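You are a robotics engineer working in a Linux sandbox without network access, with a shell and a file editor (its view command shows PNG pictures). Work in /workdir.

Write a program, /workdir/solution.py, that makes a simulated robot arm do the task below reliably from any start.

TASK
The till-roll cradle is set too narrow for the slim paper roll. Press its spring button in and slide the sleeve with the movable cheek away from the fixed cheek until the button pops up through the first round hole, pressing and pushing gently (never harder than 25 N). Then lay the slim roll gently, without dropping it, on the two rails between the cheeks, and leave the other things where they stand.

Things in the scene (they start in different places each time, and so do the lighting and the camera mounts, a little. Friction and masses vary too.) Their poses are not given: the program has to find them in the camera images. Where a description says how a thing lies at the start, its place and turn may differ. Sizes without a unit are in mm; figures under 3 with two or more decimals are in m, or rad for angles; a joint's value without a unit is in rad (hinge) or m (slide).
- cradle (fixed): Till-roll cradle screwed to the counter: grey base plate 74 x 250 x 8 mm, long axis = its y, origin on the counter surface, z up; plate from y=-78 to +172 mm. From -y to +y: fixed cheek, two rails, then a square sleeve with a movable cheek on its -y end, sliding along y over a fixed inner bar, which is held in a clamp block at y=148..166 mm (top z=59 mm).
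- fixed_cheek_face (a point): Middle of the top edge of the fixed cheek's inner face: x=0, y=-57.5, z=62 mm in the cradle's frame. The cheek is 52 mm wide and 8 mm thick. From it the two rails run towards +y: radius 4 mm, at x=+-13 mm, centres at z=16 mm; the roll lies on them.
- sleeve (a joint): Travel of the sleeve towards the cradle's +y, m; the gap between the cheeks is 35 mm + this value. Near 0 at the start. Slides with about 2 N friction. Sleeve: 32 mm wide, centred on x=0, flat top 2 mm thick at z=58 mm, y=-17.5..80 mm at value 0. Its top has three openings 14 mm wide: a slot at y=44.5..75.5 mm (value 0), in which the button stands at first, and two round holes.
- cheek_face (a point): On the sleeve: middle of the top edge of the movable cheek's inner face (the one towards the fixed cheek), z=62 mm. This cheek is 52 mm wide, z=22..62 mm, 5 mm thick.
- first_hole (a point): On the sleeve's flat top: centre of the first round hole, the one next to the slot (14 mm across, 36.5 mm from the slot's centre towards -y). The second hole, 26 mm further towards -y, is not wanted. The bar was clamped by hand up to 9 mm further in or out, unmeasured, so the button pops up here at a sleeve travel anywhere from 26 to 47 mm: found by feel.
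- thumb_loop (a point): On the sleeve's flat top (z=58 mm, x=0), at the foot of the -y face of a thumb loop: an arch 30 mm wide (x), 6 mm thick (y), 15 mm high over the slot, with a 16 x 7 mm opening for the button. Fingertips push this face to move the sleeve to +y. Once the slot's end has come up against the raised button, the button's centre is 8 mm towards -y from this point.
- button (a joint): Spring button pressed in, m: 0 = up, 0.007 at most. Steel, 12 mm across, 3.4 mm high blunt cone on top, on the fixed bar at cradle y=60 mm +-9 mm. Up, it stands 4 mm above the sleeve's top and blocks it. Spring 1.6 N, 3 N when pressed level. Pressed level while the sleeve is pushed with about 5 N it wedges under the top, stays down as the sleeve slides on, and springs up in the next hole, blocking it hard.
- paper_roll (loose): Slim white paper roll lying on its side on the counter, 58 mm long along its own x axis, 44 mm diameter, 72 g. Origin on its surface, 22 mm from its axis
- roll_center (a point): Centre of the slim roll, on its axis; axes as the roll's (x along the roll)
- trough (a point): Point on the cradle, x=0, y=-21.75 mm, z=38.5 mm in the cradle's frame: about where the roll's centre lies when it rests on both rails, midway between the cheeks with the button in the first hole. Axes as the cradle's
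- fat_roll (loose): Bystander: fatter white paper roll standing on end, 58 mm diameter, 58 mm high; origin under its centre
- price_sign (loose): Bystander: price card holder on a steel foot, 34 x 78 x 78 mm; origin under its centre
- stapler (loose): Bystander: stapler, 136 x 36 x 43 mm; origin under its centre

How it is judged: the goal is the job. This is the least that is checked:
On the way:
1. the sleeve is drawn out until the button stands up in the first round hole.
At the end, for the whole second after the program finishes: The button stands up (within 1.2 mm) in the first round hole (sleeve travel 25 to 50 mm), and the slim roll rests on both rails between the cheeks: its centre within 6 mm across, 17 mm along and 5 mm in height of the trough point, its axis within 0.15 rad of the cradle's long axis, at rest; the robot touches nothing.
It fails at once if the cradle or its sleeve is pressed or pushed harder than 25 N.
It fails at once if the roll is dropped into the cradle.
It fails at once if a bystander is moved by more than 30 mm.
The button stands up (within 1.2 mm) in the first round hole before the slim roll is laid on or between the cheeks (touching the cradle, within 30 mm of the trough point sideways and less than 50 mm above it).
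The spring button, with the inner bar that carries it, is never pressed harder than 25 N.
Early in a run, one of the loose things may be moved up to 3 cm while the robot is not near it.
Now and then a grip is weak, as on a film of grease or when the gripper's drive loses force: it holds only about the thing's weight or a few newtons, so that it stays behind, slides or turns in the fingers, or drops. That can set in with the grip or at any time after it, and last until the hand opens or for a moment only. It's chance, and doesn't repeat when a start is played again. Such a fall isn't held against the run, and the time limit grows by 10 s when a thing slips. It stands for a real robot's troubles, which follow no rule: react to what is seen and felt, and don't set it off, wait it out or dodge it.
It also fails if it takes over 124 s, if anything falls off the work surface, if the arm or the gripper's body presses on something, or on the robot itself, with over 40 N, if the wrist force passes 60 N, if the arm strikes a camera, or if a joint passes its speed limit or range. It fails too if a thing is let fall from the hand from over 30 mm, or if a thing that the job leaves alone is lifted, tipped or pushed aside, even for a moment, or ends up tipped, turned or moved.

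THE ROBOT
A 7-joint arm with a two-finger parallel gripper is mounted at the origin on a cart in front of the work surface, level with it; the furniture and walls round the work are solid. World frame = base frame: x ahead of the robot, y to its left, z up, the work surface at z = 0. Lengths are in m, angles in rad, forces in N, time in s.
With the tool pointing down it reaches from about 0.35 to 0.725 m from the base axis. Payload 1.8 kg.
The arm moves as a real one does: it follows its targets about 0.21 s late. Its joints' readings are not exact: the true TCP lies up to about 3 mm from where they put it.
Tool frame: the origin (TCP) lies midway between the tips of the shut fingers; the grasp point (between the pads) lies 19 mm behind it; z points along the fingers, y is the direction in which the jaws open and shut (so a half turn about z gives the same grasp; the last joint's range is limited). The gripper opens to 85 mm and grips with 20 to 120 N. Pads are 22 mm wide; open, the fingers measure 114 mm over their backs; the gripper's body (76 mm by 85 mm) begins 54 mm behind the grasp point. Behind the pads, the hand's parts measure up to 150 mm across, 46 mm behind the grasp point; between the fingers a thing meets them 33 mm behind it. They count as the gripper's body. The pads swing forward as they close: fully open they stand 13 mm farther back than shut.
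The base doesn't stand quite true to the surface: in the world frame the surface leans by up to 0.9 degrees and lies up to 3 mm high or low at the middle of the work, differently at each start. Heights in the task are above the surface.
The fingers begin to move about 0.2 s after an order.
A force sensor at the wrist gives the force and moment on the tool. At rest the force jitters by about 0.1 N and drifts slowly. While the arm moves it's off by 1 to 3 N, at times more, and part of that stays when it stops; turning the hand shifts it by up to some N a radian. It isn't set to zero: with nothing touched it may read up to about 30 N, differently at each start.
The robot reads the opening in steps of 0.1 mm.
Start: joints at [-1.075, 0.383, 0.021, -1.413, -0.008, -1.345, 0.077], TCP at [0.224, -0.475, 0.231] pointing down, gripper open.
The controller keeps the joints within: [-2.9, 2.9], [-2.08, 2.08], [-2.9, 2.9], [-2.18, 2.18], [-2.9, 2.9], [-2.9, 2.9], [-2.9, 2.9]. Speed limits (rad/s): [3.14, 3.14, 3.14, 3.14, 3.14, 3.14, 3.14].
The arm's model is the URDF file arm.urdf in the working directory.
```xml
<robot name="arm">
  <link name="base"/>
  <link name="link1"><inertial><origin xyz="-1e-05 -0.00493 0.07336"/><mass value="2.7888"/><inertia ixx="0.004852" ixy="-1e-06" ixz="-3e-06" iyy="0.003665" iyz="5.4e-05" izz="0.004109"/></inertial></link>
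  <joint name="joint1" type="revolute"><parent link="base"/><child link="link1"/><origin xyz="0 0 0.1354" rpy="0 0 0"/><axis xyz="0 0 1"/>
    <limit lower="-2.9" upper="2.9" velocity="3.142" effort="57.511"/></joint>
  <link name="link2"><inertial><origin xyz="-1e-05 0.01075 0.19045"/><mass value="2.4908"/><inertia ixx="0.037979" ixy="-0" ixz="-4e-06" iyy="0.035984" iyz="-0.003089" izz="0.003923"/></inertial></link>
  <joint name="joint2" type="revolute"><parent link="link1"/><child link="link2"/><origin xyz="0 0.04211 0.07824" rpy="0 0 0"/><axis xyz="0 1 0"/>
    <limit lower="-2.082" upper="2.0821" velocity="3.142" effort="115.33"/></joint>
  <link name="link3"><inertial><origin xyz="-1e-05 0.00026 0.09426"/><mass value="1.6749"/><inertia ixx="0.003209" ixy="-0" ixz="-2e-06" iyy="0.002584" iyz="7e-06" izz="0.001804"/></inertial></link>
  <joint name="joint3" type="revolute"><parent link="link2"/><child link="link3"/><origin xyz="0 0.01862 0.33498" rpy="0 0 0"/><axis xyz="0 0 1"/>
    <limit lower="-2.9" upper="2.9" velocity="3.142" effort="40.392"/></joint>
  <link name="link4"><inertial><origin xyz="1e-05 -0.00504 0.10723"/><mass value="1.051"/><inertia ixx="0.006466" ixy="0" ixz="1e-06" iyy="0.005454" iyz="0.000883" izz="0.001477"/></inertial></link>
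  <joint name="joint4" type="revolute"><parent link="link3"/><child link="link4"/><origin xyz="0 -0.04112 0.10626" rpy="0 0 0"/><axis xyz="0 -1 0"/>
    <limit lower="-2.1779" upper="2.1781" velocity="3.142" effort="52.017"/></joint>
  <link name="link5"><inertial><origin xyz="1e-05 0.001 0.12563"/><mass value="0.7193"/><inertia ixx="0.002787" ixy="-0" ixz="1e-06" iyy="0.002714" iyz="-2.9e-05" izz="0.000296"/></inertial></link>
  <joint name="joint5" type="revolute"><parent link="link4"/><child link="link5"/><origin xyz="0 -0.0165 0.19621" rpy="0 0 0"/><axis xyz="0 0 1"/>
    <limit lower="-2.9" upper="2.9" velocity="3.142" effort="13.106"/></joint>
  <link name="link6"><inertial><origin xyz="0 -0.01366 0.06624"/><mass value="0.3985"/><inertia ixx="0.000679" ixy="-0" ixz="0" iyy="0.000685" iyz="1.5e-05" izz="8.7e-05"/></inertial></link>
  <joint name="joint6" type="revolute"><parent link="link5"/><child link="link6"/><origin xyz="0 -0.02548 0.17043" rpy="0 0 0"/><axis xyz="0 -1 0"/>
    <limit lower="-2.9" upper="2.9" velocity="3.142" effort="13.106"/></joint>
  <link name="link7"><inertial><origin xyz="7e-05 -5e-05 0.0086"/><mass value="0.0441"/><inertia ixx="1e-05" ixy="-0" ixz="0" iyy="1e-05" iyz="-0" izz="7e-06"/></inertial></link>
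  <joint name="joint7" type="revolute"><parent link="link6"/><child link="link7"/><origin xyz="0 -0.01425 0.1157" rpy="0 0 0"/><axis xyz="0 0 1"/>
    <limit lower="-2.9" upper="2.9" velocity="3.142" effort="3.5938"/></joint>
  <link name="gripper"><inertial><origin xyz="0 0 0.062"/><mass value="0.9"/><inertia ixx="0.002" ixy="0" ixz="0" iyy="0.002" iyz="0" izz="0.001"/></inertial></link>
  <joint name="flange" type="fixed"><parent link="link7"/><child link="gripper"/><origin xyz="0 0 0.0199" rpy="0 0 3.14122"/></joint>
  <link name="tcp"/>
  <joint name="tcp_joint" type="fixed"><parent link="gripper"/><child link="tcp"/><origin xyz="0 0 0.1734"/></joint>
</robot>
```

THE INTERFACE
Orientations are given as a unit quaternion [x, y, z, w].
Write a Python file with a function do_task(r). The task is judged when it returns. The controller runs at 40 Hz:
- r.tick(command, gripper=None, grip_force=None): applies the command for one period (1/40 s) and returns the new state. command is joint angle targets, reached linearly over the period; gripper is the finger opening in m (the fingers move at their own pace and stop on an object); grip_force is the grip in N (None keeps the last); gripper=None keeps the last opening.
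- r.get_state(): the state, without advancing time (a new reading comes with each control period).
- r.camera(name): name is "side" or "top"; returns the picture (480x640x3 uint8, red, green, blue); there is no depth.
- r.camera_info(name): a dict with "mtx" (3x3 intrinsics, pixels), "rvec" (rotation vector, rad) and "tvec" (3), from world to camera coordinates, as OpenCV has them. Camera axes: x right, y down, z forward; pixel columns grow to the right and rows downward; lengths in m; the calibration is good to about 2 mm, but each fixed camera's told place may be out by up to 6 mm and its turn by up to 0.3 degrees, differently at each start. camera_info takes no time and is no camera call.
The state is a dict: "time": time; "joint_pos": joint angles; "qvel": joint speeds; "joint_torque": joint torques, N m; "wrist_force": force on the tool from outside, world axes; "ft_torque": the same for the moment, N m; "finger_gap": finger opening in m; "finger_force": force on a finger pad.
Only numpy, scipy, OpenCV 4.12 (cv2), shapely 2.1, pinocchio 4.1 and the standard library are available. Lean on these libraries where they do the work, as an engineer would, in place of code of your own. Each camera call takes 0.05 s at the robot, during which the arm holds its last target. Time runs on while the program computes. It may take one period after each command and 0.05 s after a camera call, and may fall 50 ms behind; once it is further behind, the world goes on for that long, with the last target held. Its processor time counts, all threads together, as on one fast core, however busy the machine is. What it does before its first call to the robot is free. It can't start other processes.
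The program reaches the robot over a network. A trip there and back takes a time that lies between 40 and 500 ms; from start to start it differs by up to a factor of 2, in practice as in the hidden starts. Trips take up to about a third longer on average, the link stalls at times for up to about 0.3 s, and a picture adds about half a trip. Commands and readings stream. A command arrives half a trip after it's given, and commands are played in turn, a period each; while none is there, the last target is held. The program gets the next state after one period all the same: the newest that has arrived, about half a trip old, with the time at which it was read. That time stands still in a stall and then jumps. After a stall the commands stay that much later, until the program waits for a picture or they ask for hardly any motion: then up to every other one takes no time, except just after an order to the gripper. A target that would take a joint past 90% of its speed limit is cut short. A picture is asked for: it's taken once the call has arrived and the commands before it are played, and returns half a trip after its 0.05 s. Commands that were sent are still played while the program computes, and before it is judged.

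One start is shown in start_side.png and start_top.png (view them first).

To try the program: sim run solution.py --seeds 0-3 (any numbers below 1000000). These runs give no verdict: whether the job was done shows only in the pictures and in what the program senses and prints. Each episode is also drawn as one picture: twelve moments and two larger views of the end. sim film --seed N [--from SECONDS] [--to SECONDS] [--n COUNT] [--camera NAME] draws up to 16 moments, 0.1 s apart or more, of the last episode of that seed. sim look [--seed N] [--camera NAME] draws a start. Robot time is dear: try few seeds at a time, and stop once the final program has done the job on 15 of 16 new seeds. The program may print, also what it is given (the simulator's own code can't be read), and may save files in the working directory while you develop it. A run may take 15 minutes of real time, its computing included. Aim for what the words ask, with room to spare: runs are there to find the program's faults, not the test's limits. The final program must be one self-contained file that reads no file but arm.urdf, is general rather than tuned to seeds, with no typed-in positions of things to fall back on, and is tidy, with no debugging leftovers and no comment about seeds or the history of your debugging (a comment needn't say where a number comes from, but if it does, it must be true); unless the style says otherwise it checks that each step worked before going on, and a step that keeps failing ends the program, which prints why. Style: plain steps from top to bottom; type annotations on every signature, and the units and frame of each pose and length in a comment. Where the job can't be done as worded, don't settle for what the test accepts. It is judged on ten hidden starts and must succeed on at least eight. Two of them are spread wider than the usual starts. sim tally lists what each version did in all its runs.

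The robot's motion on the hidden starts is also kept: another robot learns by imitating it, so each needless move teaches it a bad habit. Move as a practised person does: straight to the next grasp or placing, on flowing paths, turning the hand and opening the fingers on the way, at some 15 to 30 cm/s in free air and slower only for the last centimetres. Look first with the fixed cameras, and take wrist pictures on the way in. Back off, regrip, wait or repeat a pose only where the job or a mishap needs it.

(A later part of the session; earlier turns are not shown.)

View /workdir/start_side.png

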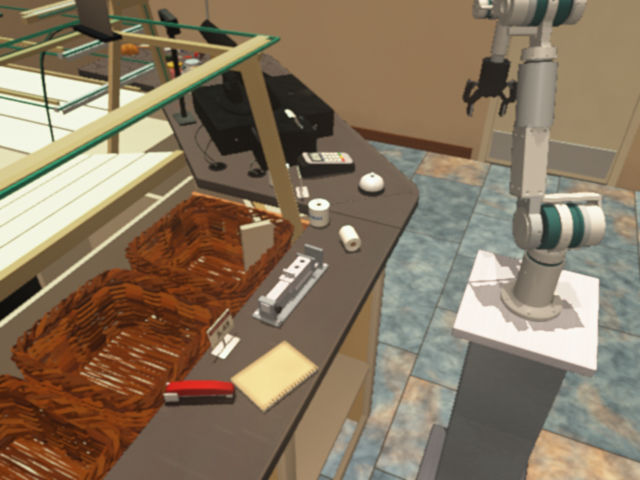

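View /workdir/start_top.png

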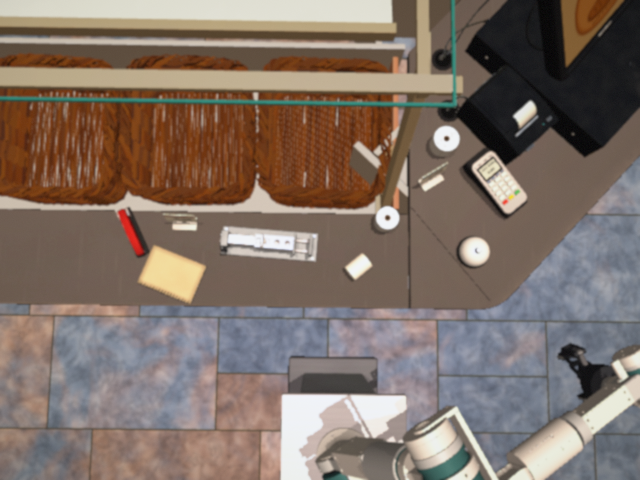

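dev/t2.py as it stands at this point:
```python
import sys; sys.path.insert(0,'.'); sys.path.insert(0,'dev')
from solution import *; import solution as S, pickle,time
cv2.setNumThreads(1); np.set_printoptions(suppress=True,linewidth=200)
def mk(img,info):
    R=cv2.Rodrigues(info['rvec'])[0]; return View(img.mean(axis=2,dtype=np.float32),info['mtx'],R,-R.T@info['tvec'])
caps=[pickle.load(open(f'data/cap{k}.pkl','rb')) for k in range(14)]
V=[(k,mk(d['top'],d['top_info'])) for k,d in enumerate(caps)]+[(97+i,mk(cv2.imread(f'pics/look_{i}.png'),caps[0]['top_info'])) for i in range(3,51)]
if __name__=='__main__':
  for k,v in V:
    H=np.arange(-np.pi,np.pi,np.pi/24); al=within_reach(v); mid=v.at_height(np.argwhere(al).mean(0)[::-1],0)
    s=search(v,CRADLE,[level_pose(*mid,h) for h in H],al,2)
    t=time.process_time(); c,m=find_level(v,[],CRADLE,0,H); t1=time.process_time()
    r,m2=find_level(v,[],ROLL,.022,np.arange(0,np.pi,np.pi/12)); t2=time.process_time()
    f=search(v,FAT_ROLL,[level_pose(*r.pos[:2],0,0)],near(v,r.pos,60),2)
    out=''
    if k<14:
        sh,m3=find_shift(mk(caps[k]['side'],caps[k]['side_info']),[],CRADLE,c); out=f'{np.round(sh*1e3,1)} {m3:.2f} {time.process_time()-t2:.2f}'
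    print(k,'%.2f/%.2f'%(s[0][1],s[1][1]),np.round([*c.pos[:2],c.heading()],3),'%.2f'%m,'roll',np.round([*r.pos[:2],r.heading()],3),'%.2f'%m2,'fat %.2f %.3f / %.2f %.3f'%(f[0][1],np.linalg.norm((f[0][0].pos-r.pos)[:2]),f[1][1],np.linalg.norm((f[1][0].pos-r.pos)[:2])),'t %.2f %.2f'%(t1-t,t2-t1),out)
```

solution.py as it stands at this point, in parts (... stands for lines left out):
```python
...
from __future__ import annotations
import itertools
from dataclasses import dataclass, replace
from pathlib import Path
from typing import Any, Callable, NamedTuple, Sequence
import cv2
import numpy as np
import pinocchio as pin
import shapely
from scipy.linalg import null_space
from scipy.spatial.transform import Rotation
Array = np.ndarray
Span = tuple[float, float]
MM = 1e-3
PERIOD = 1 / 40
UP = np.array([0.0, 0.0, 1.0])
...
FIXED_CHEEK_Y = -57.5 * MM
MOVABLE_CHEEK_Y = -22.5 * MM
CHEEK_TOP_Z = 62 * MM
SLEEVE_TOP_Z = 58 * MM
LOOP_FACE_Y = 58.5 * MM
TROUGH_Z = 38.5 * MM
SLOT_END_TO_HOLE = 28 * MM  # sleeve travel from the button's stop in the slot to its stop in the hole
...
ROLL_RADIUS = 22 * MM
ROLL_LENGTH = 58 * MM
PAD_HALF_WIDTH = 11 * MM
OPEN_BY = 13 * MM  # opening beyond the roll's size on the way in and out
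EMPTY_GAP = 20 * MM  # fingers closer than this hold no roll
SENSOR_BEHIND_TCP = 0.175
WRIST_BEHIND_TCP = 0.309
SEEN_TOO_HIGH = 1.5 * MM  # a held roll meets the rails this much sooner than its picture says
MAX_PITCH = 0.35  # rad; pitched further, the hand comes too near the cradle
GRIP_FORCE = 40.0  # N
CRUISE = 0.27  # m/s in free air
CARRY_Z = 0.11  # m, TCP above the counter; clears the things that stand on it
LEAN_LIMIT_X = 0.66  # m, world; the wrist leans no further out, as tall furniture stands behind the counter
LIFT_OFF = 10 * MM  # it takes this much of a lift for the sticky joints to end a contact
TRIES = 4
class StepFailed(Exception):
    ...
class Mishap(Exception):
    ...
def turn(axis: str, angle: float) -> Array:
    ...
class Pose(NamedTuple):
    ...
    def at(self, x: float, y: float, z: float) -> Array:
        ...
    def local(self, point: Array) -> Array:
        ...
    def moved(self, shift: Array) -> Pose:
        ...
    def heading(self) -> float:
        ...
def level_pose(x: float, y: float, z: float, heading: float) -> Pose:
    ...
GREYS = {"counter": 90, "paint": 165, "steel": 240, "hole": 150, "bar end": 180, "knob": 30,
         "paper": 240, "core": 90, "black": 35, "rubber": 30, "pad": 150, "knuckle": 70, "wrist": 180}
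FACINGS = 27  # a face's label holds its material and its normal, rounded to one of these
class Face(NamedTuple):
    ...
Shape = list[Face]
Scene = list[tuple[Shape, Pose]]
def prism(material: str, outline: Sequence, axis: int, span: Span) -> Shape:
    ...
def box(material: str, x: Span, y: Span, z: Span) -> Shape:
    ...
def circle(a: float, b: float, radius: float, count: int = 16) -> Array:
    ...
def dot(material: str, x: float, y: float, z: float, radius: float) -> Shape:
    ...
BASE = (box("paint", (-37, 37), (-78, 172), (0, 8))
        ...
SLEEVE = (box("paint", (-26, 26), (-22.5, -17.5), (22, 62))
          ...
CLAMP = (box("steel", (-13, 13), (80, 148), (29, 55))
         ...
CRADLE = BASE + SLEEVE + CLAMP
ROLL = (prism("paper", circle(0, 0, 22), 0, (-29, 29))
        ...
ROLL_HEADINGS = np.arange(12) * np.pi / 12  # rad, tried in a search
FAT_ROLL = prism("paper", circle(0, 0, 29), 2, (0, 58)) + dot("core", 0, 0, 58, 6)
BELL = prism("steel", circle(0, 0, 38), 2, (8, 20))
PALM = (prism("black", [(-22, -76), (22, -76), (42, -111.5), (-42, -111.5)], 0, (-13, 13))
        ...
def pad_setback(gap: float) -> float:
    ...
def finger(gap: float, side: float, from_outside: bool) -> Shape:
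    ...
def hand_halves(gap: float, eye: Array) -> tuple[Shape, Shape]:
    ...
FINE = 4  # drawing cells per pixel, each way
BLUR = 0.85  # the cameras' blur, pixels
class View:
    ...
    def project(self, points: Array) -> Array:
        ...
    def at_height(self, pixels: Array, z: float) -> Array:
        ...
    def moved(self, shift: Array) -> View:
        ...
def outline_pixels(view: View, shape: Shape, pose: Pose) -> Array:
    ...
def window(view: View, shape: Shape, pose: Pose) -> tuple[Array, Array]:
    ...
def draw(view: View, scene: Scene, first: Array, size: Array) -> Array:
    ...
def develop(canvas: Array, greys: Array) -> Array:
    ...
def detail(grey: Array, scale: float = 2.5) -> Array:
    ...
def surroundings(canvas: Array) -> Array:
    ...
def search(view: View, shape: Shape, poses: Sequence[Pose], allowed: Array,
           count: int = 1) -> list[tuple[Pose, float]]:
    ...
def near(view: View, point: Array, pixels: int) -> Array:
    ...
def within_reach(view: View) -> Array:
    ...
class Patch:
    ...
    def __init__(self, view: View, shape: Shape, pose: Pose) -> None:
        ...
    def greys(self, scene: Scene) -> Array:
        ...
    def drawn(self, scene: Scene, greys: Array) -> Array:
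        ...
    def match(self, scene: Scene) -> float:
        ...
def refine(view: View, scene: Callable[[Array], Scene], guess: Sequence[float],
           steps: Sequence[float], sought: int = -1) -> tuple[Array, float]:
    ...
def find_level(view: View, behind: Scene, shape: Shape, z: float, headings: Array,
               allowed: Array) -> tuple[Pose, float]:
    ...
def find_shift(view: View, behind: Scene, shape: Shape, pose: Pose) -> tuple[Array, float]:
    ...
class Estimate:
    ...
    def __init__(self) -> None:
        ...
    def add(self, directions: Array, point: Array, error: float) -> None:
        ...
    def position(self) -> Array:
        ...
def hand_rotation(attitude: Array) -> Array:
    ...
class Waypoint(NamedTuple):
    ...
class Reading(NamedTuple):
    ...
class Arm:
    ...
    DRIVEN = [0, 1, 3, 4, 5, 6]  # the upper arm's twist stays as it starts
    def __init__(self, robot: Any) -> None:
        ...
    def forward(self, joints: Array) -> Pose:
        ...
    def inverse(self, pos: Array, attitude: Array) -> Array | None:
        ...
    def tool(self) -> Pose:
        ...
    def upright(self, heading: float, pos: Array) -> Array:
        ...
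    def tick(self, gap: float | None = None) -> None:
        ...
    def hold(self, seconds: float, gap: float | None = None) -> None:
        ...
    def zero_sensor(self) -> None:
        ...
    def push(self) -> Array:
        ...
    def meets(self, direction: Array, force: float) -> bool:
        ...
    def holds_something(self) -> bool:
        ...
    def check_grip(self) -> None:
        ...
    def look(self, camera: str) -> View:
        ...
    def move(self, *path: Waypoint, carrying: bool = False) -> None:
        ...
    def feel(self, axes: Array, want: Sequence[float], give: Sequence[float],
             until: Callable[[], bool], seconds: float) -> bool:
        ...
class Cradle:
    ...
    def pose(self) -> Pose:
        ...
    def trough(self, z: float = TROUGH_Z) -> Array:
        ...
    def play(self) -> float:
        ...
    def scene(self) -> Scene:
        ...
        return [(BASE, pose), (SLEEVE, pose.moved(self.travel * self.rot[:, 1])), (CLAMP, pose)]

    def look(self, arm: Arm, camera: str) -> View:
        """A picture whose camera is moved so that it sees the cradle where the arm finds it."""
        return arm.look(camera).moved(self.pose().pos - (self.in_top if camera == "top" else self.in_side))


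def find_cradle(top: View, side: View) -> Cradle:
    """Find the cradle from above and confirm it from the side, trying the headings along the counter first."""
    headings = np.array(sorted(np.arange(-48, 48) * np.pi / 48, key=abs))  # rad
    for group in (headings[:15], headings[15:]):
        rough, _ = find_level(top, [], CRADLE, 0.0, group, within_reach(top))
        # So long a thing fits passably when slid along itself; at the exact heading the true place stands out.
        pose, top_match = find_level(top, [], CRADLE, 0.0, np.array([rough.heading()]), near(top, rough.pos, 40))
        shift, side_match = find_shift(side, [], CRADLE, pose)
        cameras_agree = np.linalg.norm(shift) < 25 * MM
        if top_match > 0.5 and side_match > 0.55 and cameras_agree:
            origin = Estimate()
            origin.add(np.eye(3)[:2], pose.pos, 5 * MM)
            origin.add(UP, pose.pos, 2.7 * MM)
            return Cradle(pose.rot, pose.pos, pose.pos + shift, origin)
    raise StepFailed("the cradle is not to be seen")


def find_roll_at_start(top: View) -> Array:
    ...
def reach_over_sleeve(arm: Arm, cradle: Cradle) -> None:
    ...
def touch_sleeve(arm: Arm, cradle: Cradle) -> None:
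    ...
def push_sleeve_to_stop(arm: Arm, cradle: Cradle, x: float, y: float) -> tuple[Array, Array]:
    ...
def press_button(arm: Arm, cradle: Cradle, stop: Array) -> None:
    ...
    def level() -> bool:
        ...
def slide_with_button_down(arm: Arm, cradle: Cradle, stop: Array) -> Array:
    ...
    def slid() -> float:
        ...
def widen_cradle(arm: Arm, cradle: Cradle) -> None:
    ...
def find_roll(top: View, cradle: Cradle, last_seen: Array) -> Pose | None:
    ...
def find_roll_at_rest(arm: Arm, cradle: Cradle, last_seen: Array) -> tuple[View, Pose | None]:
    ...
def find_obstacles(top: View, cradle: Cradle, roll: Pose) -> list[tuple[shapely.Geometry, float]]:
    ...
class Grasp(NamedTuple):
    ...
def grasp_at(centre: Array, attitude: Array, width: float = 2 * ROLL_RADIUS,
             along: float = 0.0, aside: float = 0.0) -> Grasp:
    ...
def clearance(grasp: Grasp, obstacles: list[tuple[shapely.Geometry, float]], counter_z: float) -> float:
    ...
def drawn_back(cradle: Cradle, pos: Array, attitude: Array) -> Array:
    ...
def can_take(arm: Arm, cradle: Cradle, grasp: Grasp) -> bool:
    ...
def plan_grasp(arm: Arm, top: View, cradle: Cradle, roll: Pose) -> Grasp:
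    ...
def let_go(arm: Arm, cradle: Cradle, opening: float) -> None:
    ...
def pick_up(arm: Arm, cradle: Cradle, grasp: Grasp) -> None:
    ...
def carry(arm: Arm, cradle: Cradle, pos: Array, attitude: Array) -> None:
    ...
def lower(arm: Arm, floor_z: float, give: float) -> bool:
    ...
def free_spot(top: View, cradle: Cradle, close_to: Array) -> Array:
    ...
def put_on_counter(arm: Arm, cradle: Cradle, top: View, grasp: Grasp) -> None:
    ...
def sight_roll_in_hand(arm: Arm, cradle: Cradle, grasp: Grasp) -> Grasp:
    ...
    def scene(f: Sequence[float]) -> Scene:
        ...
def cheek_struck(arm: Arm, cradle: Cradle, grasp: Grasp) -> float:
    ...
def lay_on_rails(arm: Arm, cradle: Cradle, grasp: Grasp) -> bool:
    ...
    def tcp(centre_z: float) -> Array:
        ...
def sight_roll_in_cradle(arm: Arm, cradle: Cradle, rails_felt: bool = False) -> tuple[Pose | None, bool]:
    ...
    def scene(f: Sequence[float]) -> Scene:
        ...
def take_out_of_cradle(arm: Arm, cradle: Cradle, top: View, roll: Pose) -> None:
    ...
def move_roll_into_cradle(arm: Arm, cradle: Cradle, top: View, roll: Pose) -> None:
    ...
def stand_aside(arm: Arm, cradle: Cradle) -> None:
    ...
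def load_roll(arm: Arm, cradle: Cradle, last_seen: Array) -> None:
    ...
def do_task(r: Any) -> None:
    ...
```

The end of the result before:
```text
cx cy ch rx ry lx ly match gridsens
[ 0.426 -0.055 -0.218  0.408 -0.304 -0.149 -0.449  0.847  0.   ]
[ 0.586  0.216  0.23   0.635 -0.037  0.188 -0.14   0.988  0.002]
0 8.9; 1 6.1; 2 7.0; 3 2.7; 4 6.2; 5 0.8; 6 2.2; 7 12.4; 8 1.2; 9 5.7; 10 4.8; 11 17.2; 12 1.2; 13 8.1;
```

```bash
cd /workdir && cat > dev/t15.py <<'E'
import sys; sys.path.insert(0,'.'); sys.path.insert(0,'dev')
from t2 import *
from multiprocessing import Pool
def job(i):
    k,v=V[i]; r,m=find_level(v, [], ROLL, ROLL_RADIUS, ROLL_HEADINGS, within_reach(v))
    return [k,*r.pos[:2],r.heading(),np.hypot(*(r.pos[:2]-(.685,-.117)))]
with Pool(4) as p: a=np.array(p.map(job,range(len(V))))
a=a[np.argsort(a[:,4])]; print(a[:8].round(3))
out=[]
for k in a[:4,0]:
    v=dict(V)[int(k)]; out.append(cv2.resize(v.grey[120:300,270:480].astype(np.uint8),None,fx=3,fy=3,interpolation=cv2.INTER_CUBIC))
cv2.imwrite('pics/z.png',np.vstack([np.hstack(out[:2]),np.hstack(out[2:])]))
E
python dev/t15.py
```

View /workdir/pics/z.png

```text
[[145.      0.622  -0.176   0.712   0.086]
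 [130.      0.611  -0.216   2.249   0.123]
 [132.      0.602  -0.212   0.864   0.127]
 [126.      0.557  -0.092   2.999   0.13 ]
 [124.      0.599  -0.217   0.969   0.132]
 [ 10.      0.553  -0.101   2.467   0.133]
 [122.      0.548  -0.139   1.411   0.138]
 [106.      0.567  -0.191   1.04    0.139]]
```

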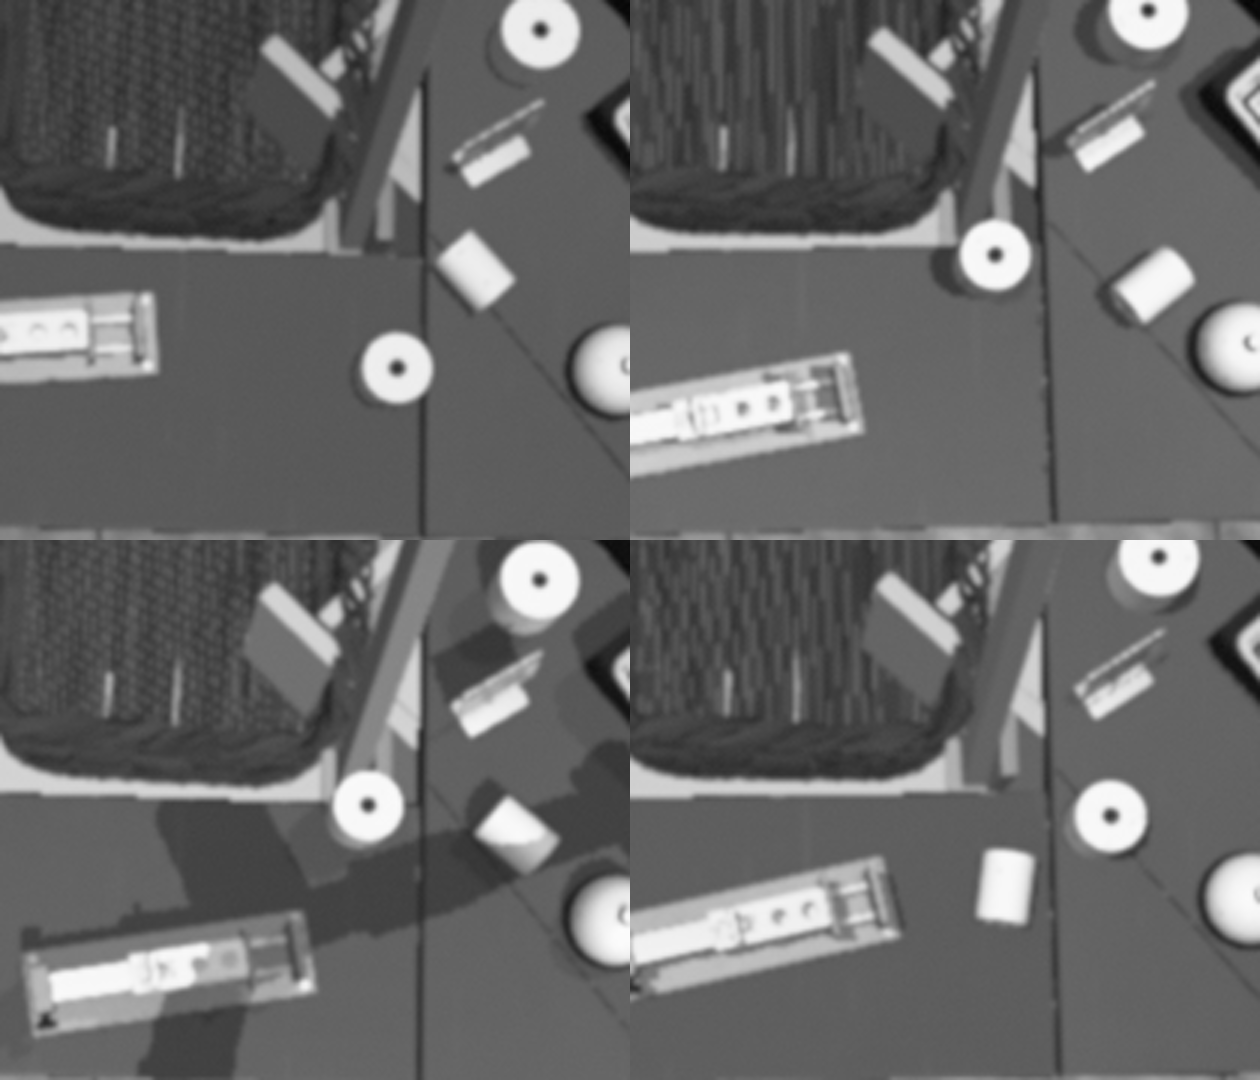

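```bash
cd /workdir && sim run solution.py --seeds 145,213 2>&1 | tail -30; sim tally | tail -2
```

```text
seed 145: ran (42.03 s, 1.06 s of it while the program computed)
  peaks (forces smoothed over 0.04 s; joint_speed as a share of its limit): {'wrist_N': 12.17, 'joint_speed': 0.25}
  printed:
    The button is in the first hole; sleeve travel 33.3 mm.
    The roll lies on the rails.
seed 213: ran (42.48 s, 1.18 s of it while the program computed)
  peaks (forces smoothed over 0.04 s; joint_speed as a share of its limit): {'wrist_N': 11.87, 'joint_speed': 0.28}
  printed:
    The button is in the first hole; sleeve travel 37.0 mm.
    The roll lies on the rails.
seed 145 drawn, picture: /workdir/pics/film_61_145.png
seed 213 drawn, picture: /workdir/pics/film_61_213.png
2 run
version 21, dev/cap1.py: 1 runs, on seeds 213; peak wrist force 0 N, highest fall 0 mm, largest shift of a thing to be left alone 0 mm
version 22, solution.py as it stands: 2 runs, on seeds 145,213; peak wrist force 12 N, highest fall 0 mm, largest shift of a thing to be left alone 0 mm
```

View /workdir/pics/film_61_145.png

```bash
cd /workdir && sed -n 24,62p solution.py; grep -n "def find_cradle" -A20 solution.py; sim run solution.py --seeds 300-303 2>&1 | grep -v drawn
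```

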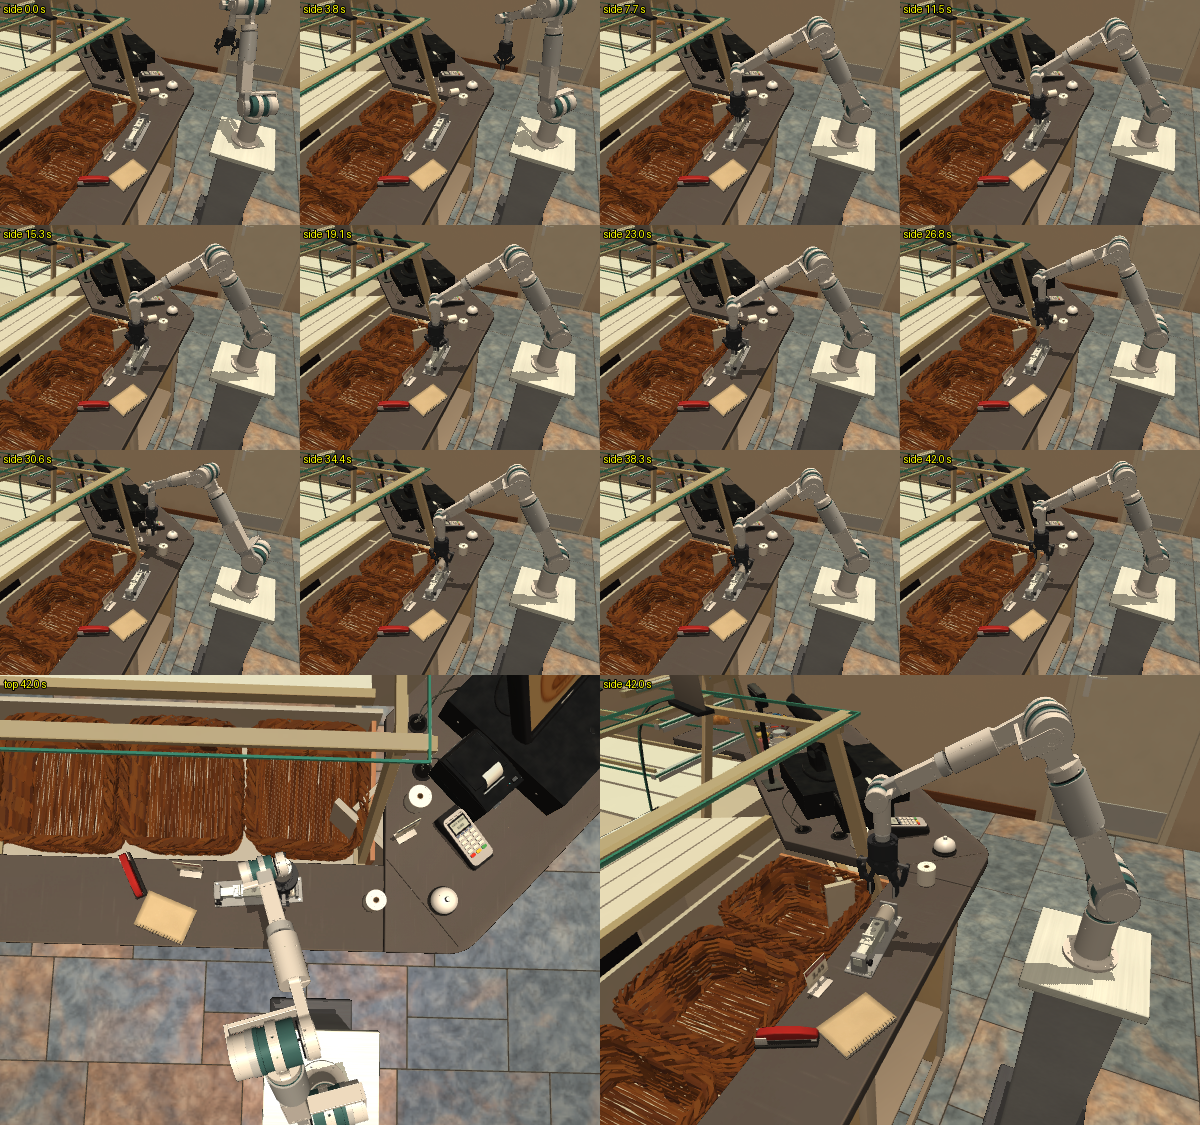

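```text
from scipy.spatial.transform import Rotation

Array = np.ndarray
Span = tuple[float, float]

MM = 1e-3
PERIOD = 1 / 40
UP = np.array([0.0, 0.0, 1.0])

# The cradle: m, cradle frame, sleeve at travel 0.
FIXED_CHEEK_Y = -57.5 * MM
MOVABLE_CHEEK_Y = -22.5 * MM
CHEEK_TOP_Z = 62 * MM
SLEEVE_TOP_Z = 58 * MM
LOOP_FACE_Y = 58.5 * MM
TROUGH_Z = 38.5 * MM
SLOT_END_TO_HOLE = 28 * MM  # sleeve travel from the button's stop in the slot to its stop in the hole

# The roll and the hand: m.
ROLL_RADIUS = 22 * MM
ROLL_LENGTH = 58 * MM
PAD_HALF_WIDTH = 11 * MM
OPEN_BY = 13 * MM  # opening beyond the roll's size on the way in and out
EMPTY_GAP = 20 * MM  # fingers closer than this hold no roll
SENSOR_BEHIND_TCP = 0.175
WRIST_BEHIND_TCP = 0.309
SEEN_TOO_HIGH = 1.5 * MM  # a held roll meets the rails this much sooner than its picture says
MAX_PITCH = 0.35  # rad; pitched further, the hand comes too near the cradle

GRIP_FORCE = 40.0  # N
CRUISE = 0.27  # m/s in free air
CARRY_Z = 0.11  # m, TCP above the counter; clears the things that stand on it
LEAN_LIMIT_X = 0.66  # m, world; the wrist leans no further out, as tall furniture stands behind the counter
LIFT_OFF = 10 * MM  # it takes this much of a lift for the sticky joints to end a contact
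TRIES = 4


class StepFailed(Exception):
    """A step did not work and cannot be put right."""
647:def find_cradle(top: View, side: View) -> Cradle:
648-    """Find the cradle from above and confirm it from the side, trying the headings along the counter first."""
649-    headings = np.array(sorted(np.arange(-48, 48) * np.pi / 48, key=abs))  # rad
650-    for group in (headings[:15], headings[15:]):
651-        rough, _ = find_level(top, [], CRADLE, 0.0, group, within_reach(top))
652-        # So long a thing fits passably when slid along itself; at the exact heading the true place stands out.
653-        pose, top_match = find_level(top, [], CRADLE, 0.0, np.array([rough.heading()]), near(top, rough.pos, 40))
654-        shift, side_match = find_shift(side, [], CRADLE, pose)
655-        cameras_agree = np.linalg.norm(shift) < 25 * MM
656-        if top_match > 0.5 and side_match > 0.55 and cameras_agree:
657-            origin = Estimate()
658-            origin.add(np.eye(3)[:2], pose.pos, 5 * MM)
659-            origin.add(UP, pose.pos, 2.7 * MM)
660-            return Cradle(pose.rot, pose.pos, pose.pos + shift, origin)
661-    raise StepFailed("the cradle is not to be seen")
662-
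663-
664-def find_roll_at_start(top: View) -> Array:
665-    """The slim roll's centre (m, world) in the first picture, before the arm hides anything."""
666-    roll, match = find_level(top, [], ROLL, ROLL_RADIUS, ROLL_HEADINGS, within_reach(top))
667-    if match < 0.65:
seed 300: ran (33.07 s, 1.03 s of it while the program computed)
  peaks (forces smoothed over 0.04 s; joint_speed as a share of its limit): {'wrist_N': 11.99, 'joint_speed': 0.68}
  printed:
    The button is in the first hole; sleeve travel 43.5 mm.
    The roll lies on the rails.
seed 301: ran (42.71 s, 1.08 s of it while the program computed)
  peaks (forces smoothed over 0.04 s; joint_speed as a share of its limit): {'wrist_N': 12.72, 'joint_speed': 0.27}
  printed:
    The button is in the first hole; sleeve travel 35.6 mm.
    The roll lies on the rails.
seed 302: ran (38.24 s, 1.01 s of it while the program computed)
  peaks (forces smoothed over 0.04 s; joint_speed as a share of its limit): {'wrist_N': 13.68, 'joint_speed': 0.3}
  printed:
    The button is in the first hole; sleeve travel 33.6 mm.
    The roll lies on the rails.
seed 303: ran (39.7 s, 1.13 s of it while the program computed)
  peaks (forces smoothed over 0.04 s; joint_speed as a share of its limit): {'wrist_N': 15.15, 'joint_speed': 0.44}
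  printed:
    The button is in the first hole; sleeve travel 42.6 mm.
    The roll lies on the rails.
4 run
```

```bash
cd /workdir && sim run solution.py --seeds 304-307 2>&1 | grep -v drawn
```

```text
seed 304: ran (34.63 s, 1.14 s of it while the program computed)
  peaks (forces smoothed over 0.04 s; joint_speed as a share of its limit): {'wrist_N': 12.34, 'joint_speed': 0.26}
  printed:
    The button is in the first hole; sleeve travel 32.7 mm.
    The roll lies on the rails.
seed 305: ran (37.43 s, 1.12 s of it while the program computed)
  peaks (forces smoothed over 0.04 s; joint_speed as a share of its limit): {'wrist_N': 12.21, 'joint_speed': 0.56}
  printed:
    The button is in the first hole; sleeve travel 30.8 mm.
    The roll lies on the rails.
seed 306: ran (36.22 s, 1.12 s of it while the program computed)
  peaks (forces smoothed over 0.04 s; joint_speed as a share of its limit): {'wrist_N': 17.33, 'joint_speed': 0.57}
  printed:
    The button is in the first hole; sleeve travel 44.3 mm.
    The roll lies on the rails.
seed 307: ran (39.03 s, 1.14 s of it while the program computed)
  peaks (forces smoothed over 0.04 s; joint_speed as a share of its limit): {'wrist_N': 11.54, 'joint_speed': 0.56}
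  printed:
    The button is in the first hole; sleeve travel 31.0 mm.
    The roll lies on the rails.
4 run
```

```bash
cd /workdir && sim run solution.py --seeds 308-311 2>&1 | grep -v drawn
```

```text
seed 308: ran (35.08 s, 1.07 s of it while the program computed)
  peaks (forces smoothed over 0.04 s; joint_speed as a share of its limit): {'wrist_N': 12.68, 'joint_speed': 0.27}
  printed:
    The button is in the first hole; sleeve travel 29.0 mm.
    The roll lies on the rails.
seed 309: ran (33.45 s, 1.15 s of it while the program computed)
  peaks (forces smoothed over 0.04 s; joint_speed as a share of its limit): {'wrist_N': 14.33, 'joint_speed': 0.28}
  printed:
    The button is in the first hole; sleeve travel 43.5 mm.
    The roll lies on the rails.
seed 310: ran (34.46 s, 1.1 s of it while the program computed)
  peaks (forces smoothed over 0.04 s; joint_speed as a share of its limit): {'wrist_N': 12.87, 'joint_speed': 0.25}
  printed:
    The button is in the first hole; sleeve travel 44.9 mm.
    The roll lies on the rails.
seed 311: ran (55.43 s, 1.45 s of it while the program computed)
  peaks (forces smoothed over 0.04 s; joint_speed as a share of its limit): {'wrist_N': 20.21, 'joint_speed': 0.32}
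  printed:
    The button is in the first hole; sleeve travel 32.9 mm.
    Mishap: the roll was hemmed in and had to be moved by its ends.
    The roll lies on the rails.
4 run
```

View /workdir/pics/film_73_311.png

```bash
cd /workdir && ls -t pics | head -5; sim tally | tail -1
```

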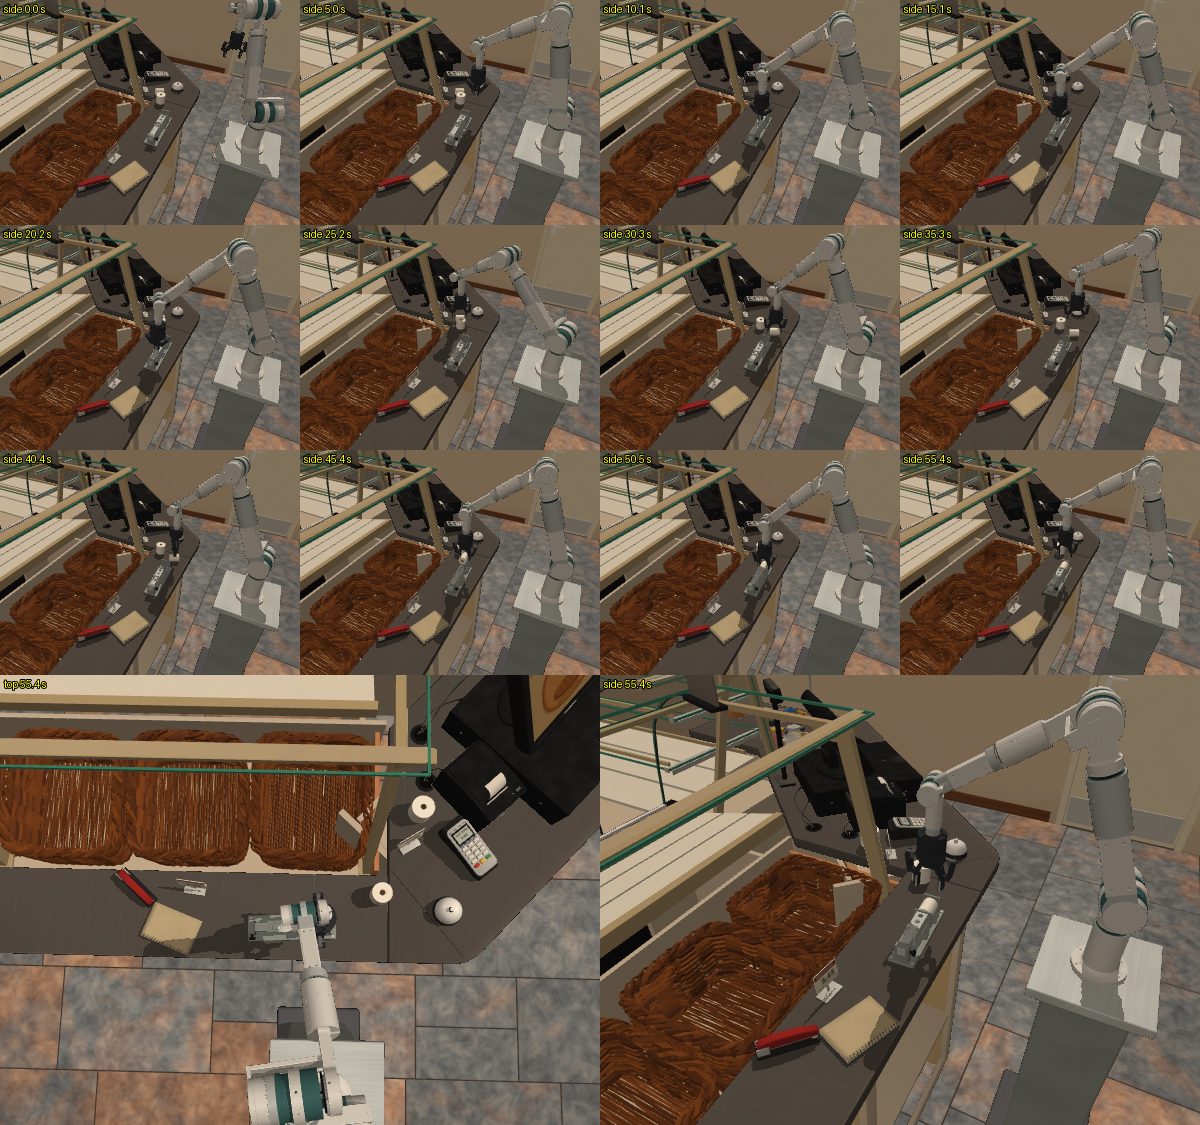

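```text
film_73_311.png
film_73_310.png
film_73_309.png
film_73_308.png
film_69_307.png
version 22, solution.py as it stands: 14 runs, on seeds 145,213,300-311; peak wrist force 20 N, highest fall 0 mm, largest shift of a thing to be left alone 0 mm
```

```bash
cd /workdir && sim run solution.py --seeds 312-315 2>&1 | grep -v drawn; sim tally | tail -1
```

```bash
cd /workdir && python dev/wrap.py && sim run dev/run.py --seeds 311 2>&1 | grep -v drawn; python - <<'E'
import pickle,numpy as np,glob,itertools,os
f=max(glob.glob('data/run*.pkl'),key=os.path.getmtime); log,_,_=pickle.load(open(f,'rb'))
for tag,g in itertools.groupby(log,key=lambda l:l['tag']):
    g=list(g); p=np.array([l['push'] for l in g]); i=np.linalg.norm(p,axis=1).argmax()
    print('%5.1f %-28s'%(g[0]['time'],tag),p[i].round(1),g[i]['pos'].round(3),round(g[i]['finger_gap']*1e3,1))
E
```

```text
seed 312: ran (41.45 s, 1.36 s of it while the program computed)
  peaks (forces smoothed over 0.04 s; joint_speed as a share of its limit): {'wrist_N': 10.8, 'joint_speed': 0.23}
  printed:
    The button is in the first hole; sleeve travel 31.8 mm.
    The roll lies on the rails.
seed 313: ran (37.75 s, 1.01 s of it while the program computed)
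  peaks (forces smoothed over 0.04 s; joint_speed as a share of its limit): {'wrist_N': 13.19, 'joint_speed': 0.3}
  printed:
    The button is in the first hole; sleeve travel 29.2 mm.
    The roll lies on the rails.
seed 314: ran (38.54 s, 1.02 s of it while the program computed)
  peaks (forces smoothed over 0.04 s; joint_speed as a share of its limit): {'wrist_N': 13.13, 'joint_speed': 0.33}
  printed:
    The button is in the first hole; sleeve travel 40.9 mm.
    The roll lies on the rails.
seed 315: ran (39.27 s, 1.07 s of it while the program computed)
  peaks (forces smoothed over 0.04 s; joint_speed as a share of its limit): {'wrist_N': 14.78, 'joint_speed': 0.28}
  printed:
    The button is in the first hole; sleeve travel 41.2 mm.
    The roll lies on the rails.
4 run
version 22, solution.py as it stands: 18 runs, on seeds 145,213,300-315; peak wrist force 20 N, highest fall 0 mm, largest shift of a thing to be left alone 0 mm
```

```text
seed 311: ran (55.23 s, 1.47 s of it while the program computed)
  peaks (forces smoothed over 0.04 s; joint_speed as a share of its limit): {'wrist_N': 20.96, 'joint_speed': 0.32}
  printed:
    The button is in the first hole; sleeve travel 32.9 mm.
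    Mishap: the roll was hemmed in and had to be moved by its ends.
    The roll lies on the rails.
    LOG 22 lag 0.8250000000000001
1 run
  2.2 move:reach_ove               [-0.6  2.1 -1.6] [ 0.245 -0.439  0.223] 28.2
  5.3 hold:reach_ove               [-1.3 -0.6 -0.6] [0.462 0.017 0.127] 0.0
  6.4 zero_sensor:reach_ove        [ 0.1  0.5 -0.1] [0.472 0.087 0.084] 0.0
  6.5 move:touch_sle               [ 0.3  0.8 -0.4] [0.472 0.088 0.084] 0.0
  7.1 feel:touch_sle               [ 0.3 -0.2 -4.1] [0.464 0.087 0.058] 0.0
 10.3 move:push_slee               [  2.6   0.3 -12.3] [0.464 0.087 0.058] 0.0
 11.2 feel:push_slee               [0.5 5.7 0.5] [0.463 0.111 0.065] 0.0
 13.7 move:press_but               [ 1.7 10.6 -0.7] [0.463 0.111 0.065] 0.0
 14.8 feel:press_but               [ 2.5  4.4 -3.2] [0.464 0.111 0.064] -0.0
 15.5 feel:slide_wit               [ -1.1   4.5 -12.4] [0.465 0.114 0.058] 0.0
 20.6 move:slide_wit               [-2.8  7.8 -4.4] [0.462 0.139 0.058] 0.0
 21.8 move:pick_up                 [-0.6  2.6 -8.5] [0.462 0.139 0.058] 0.0
 24.8 hold:pick_up                 [-0.8  0.8 -1. ] [ 0.598 -0.202  0.067] 71.0
 24.9 pick_up:move_roll            [1.5 1.  0.5] [ 0.597 -0.203  0.029] 71.0
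 25.7 hold:pick_up                 [-0.1  0.  -5.1] [ 0.594 -0.205  0.008] 56.9
 25.8 move:carry                   [ 1.5 -0.5 -4.5] [ 0.594 -0.205  0.008] 56.9
 28.4 hold:put_on_co               [0.9 0.2 1.7] [ 0.454 -0.1    0.037] 56.9
 29.2 zero_sensor:put_on_co        [-0.4 -0.5  1. ] [ 0.453 -0.099  0.02 ] 56.9
 29.3 feel:lower                   [ 0.7  0.3 -4.6] [ 0.453 -0.099  0.007] 56.9
 33.3 hold:let_go                  [  2.3  -0.7 -10.3] [ 0.453 -0.099  0.006] 56.9
 33.5 move:let_go                  [  5.4  -1.5 -21.8] [ 0.453 -0.099  0.006] 56.9
 34.6 move:stand_asi               [ 2.   0.4 -2.5] [ 0.456 -0.027  0.145] 57.0
 38.1 move:pick_up                 [-1.8  3.  -1.3] [ 0.459 -0.046  0.137] 57.0
 40.3 hold:pick_up                 [-0.7  1.6 -1.4] [ 0.456 -0.098  0.056] 57.0
 40.4 pick_up:move_roll            [ 0.2  2.3 -2.3] [ 0.456 -0.098  0.052] 57.0
 41.2 hold:pick_up                 [ 0.6  1.8 -5.3] [ 0.454 -0.097  0.01 ] 42.5
 41.4 move:carry                   [ 0.8  1.5 -7.3] [ 0.454 -0.097  0.01 ] 42.5
 43.5 hold:move_roll               [ 1.6  1.5 -0.8] [ 0.463 -0.001  0.11 ] 42.5
 44.5 zero_sensor:move_roll        [-0.2  0.7 -0.7] [0.466 0.035 0.088] 42.5
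 44.7 move:lay_on_ra               [-0.3  0.1  0.7] [0.466 0.036 0.087] 42.5
 45.1 feel:lower                   [-0.2  0.4  1. ] [0.466 0.036 0.07 ] 42.5
 48.1 move:lay_on_ra               [-0.1  0.3  0.9] [0.466 0.035 0.065] 42.5
 48.9 feel:lower                   [ 1.5 -0.2 -4.4] [0.466 0.035 0.025] 42.5
 51.6 hold:let_go                  [ 3.2 -0.2 -7.6] [0.466 0.035 0.025] 42.5
 51.8 move:let_go                  [  4.3  -0.1 -13.2] [0.466 0.035 0.025] 42.5
```

```bash
cd /workdir && python - <<'E'
import cv2,glob,numpy as np
T=[]
for s in range(300,316):
    f=sorted(glob.glob(f'pics/film_*_{s}.png'),key=lambda f:int(f.split('_')[1]))[0]
    im=cv2.imread(f)[865:1010,825:985]; im=cv2.resize(im,None,fx=3,fy=3,interpolation=cv2.INTER_CUBIC)
    cv2.putText(im,str(s),(5,25),0,.8,(0,255,255),2); T.append(im)
cv2.imwrite('pics/z.png',np.vstack([np.hstack(T[i:i+4]) for i in range(0,16,4)]))
E
grep -n "DBG\|seed" solution.py; sim tally | tail -3
```

View /workdir/pics/z.png

```text
version 21, dev/cap1.py: 1 runs, on seeds 213; peak wrist force 0 N, highest fall 0 mm, largest shift of a thing to be left alone 0 mm
version 22, solution.py as it stands: 18 runs, on seeds 145,213,300-315; peak wrist force 20 N, highest fall 0 mm, largest shift of a thing to be left alone 0 mm
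version 23, dev/run.py: 1 runs, on seeds 311; peak wrist force 21 N, highest fall 0 mm, largest shift of a thing to be left alone 0 mm
```

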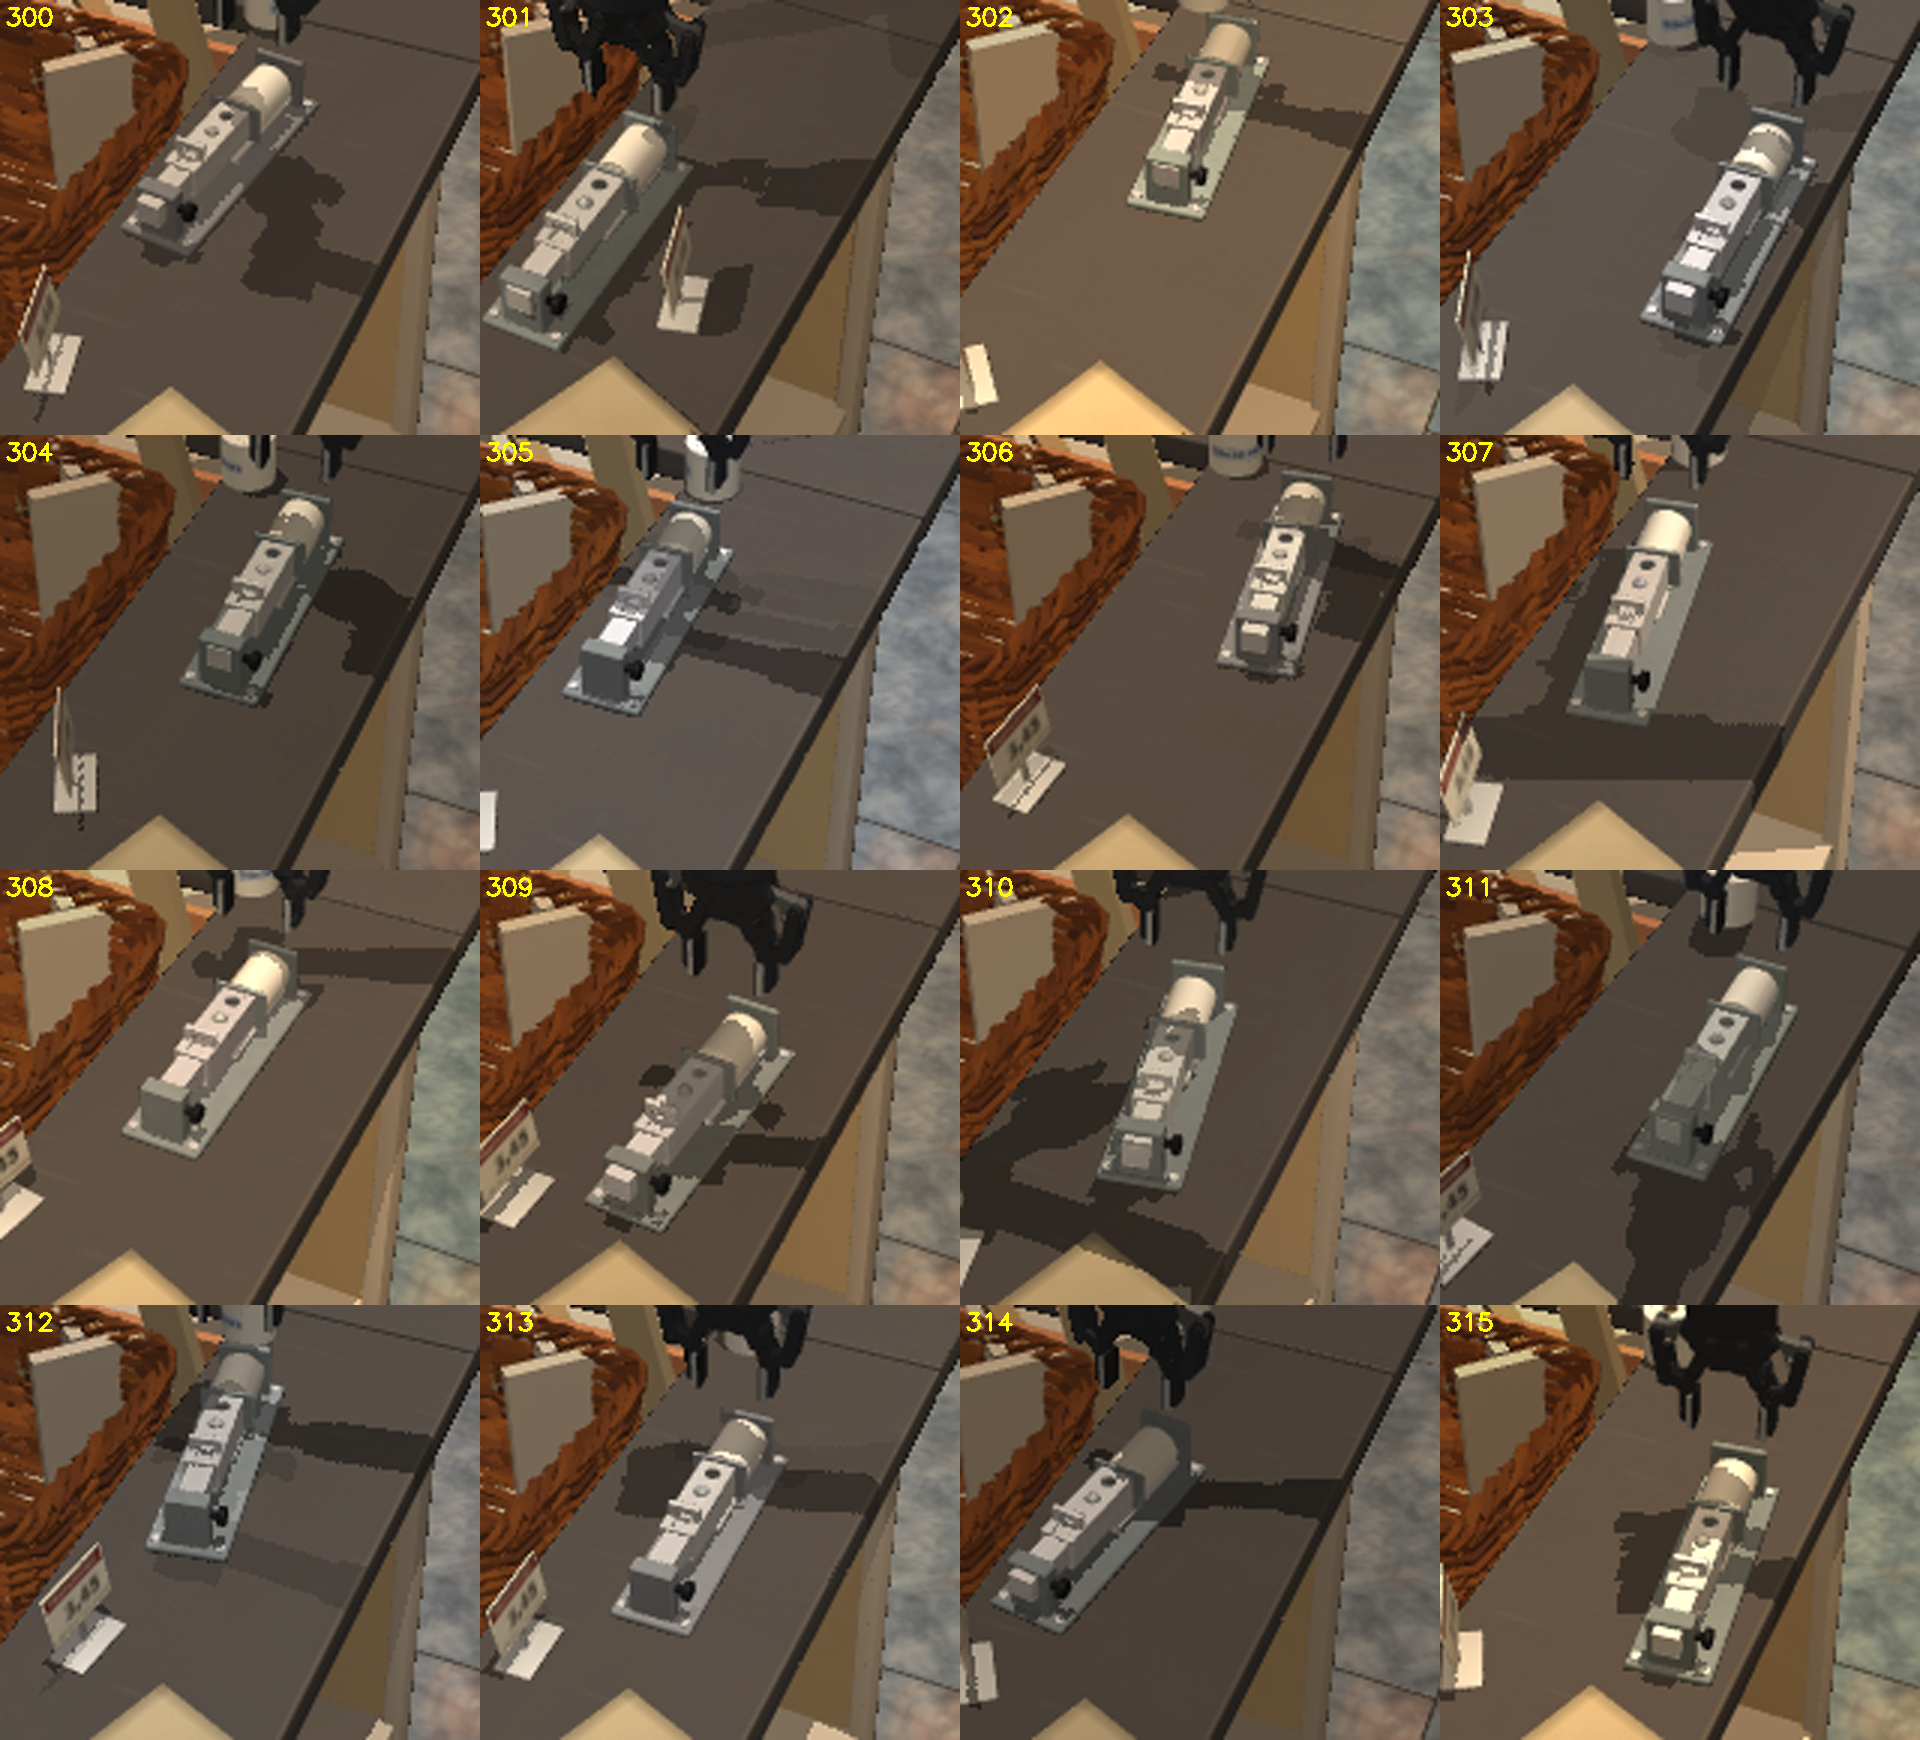

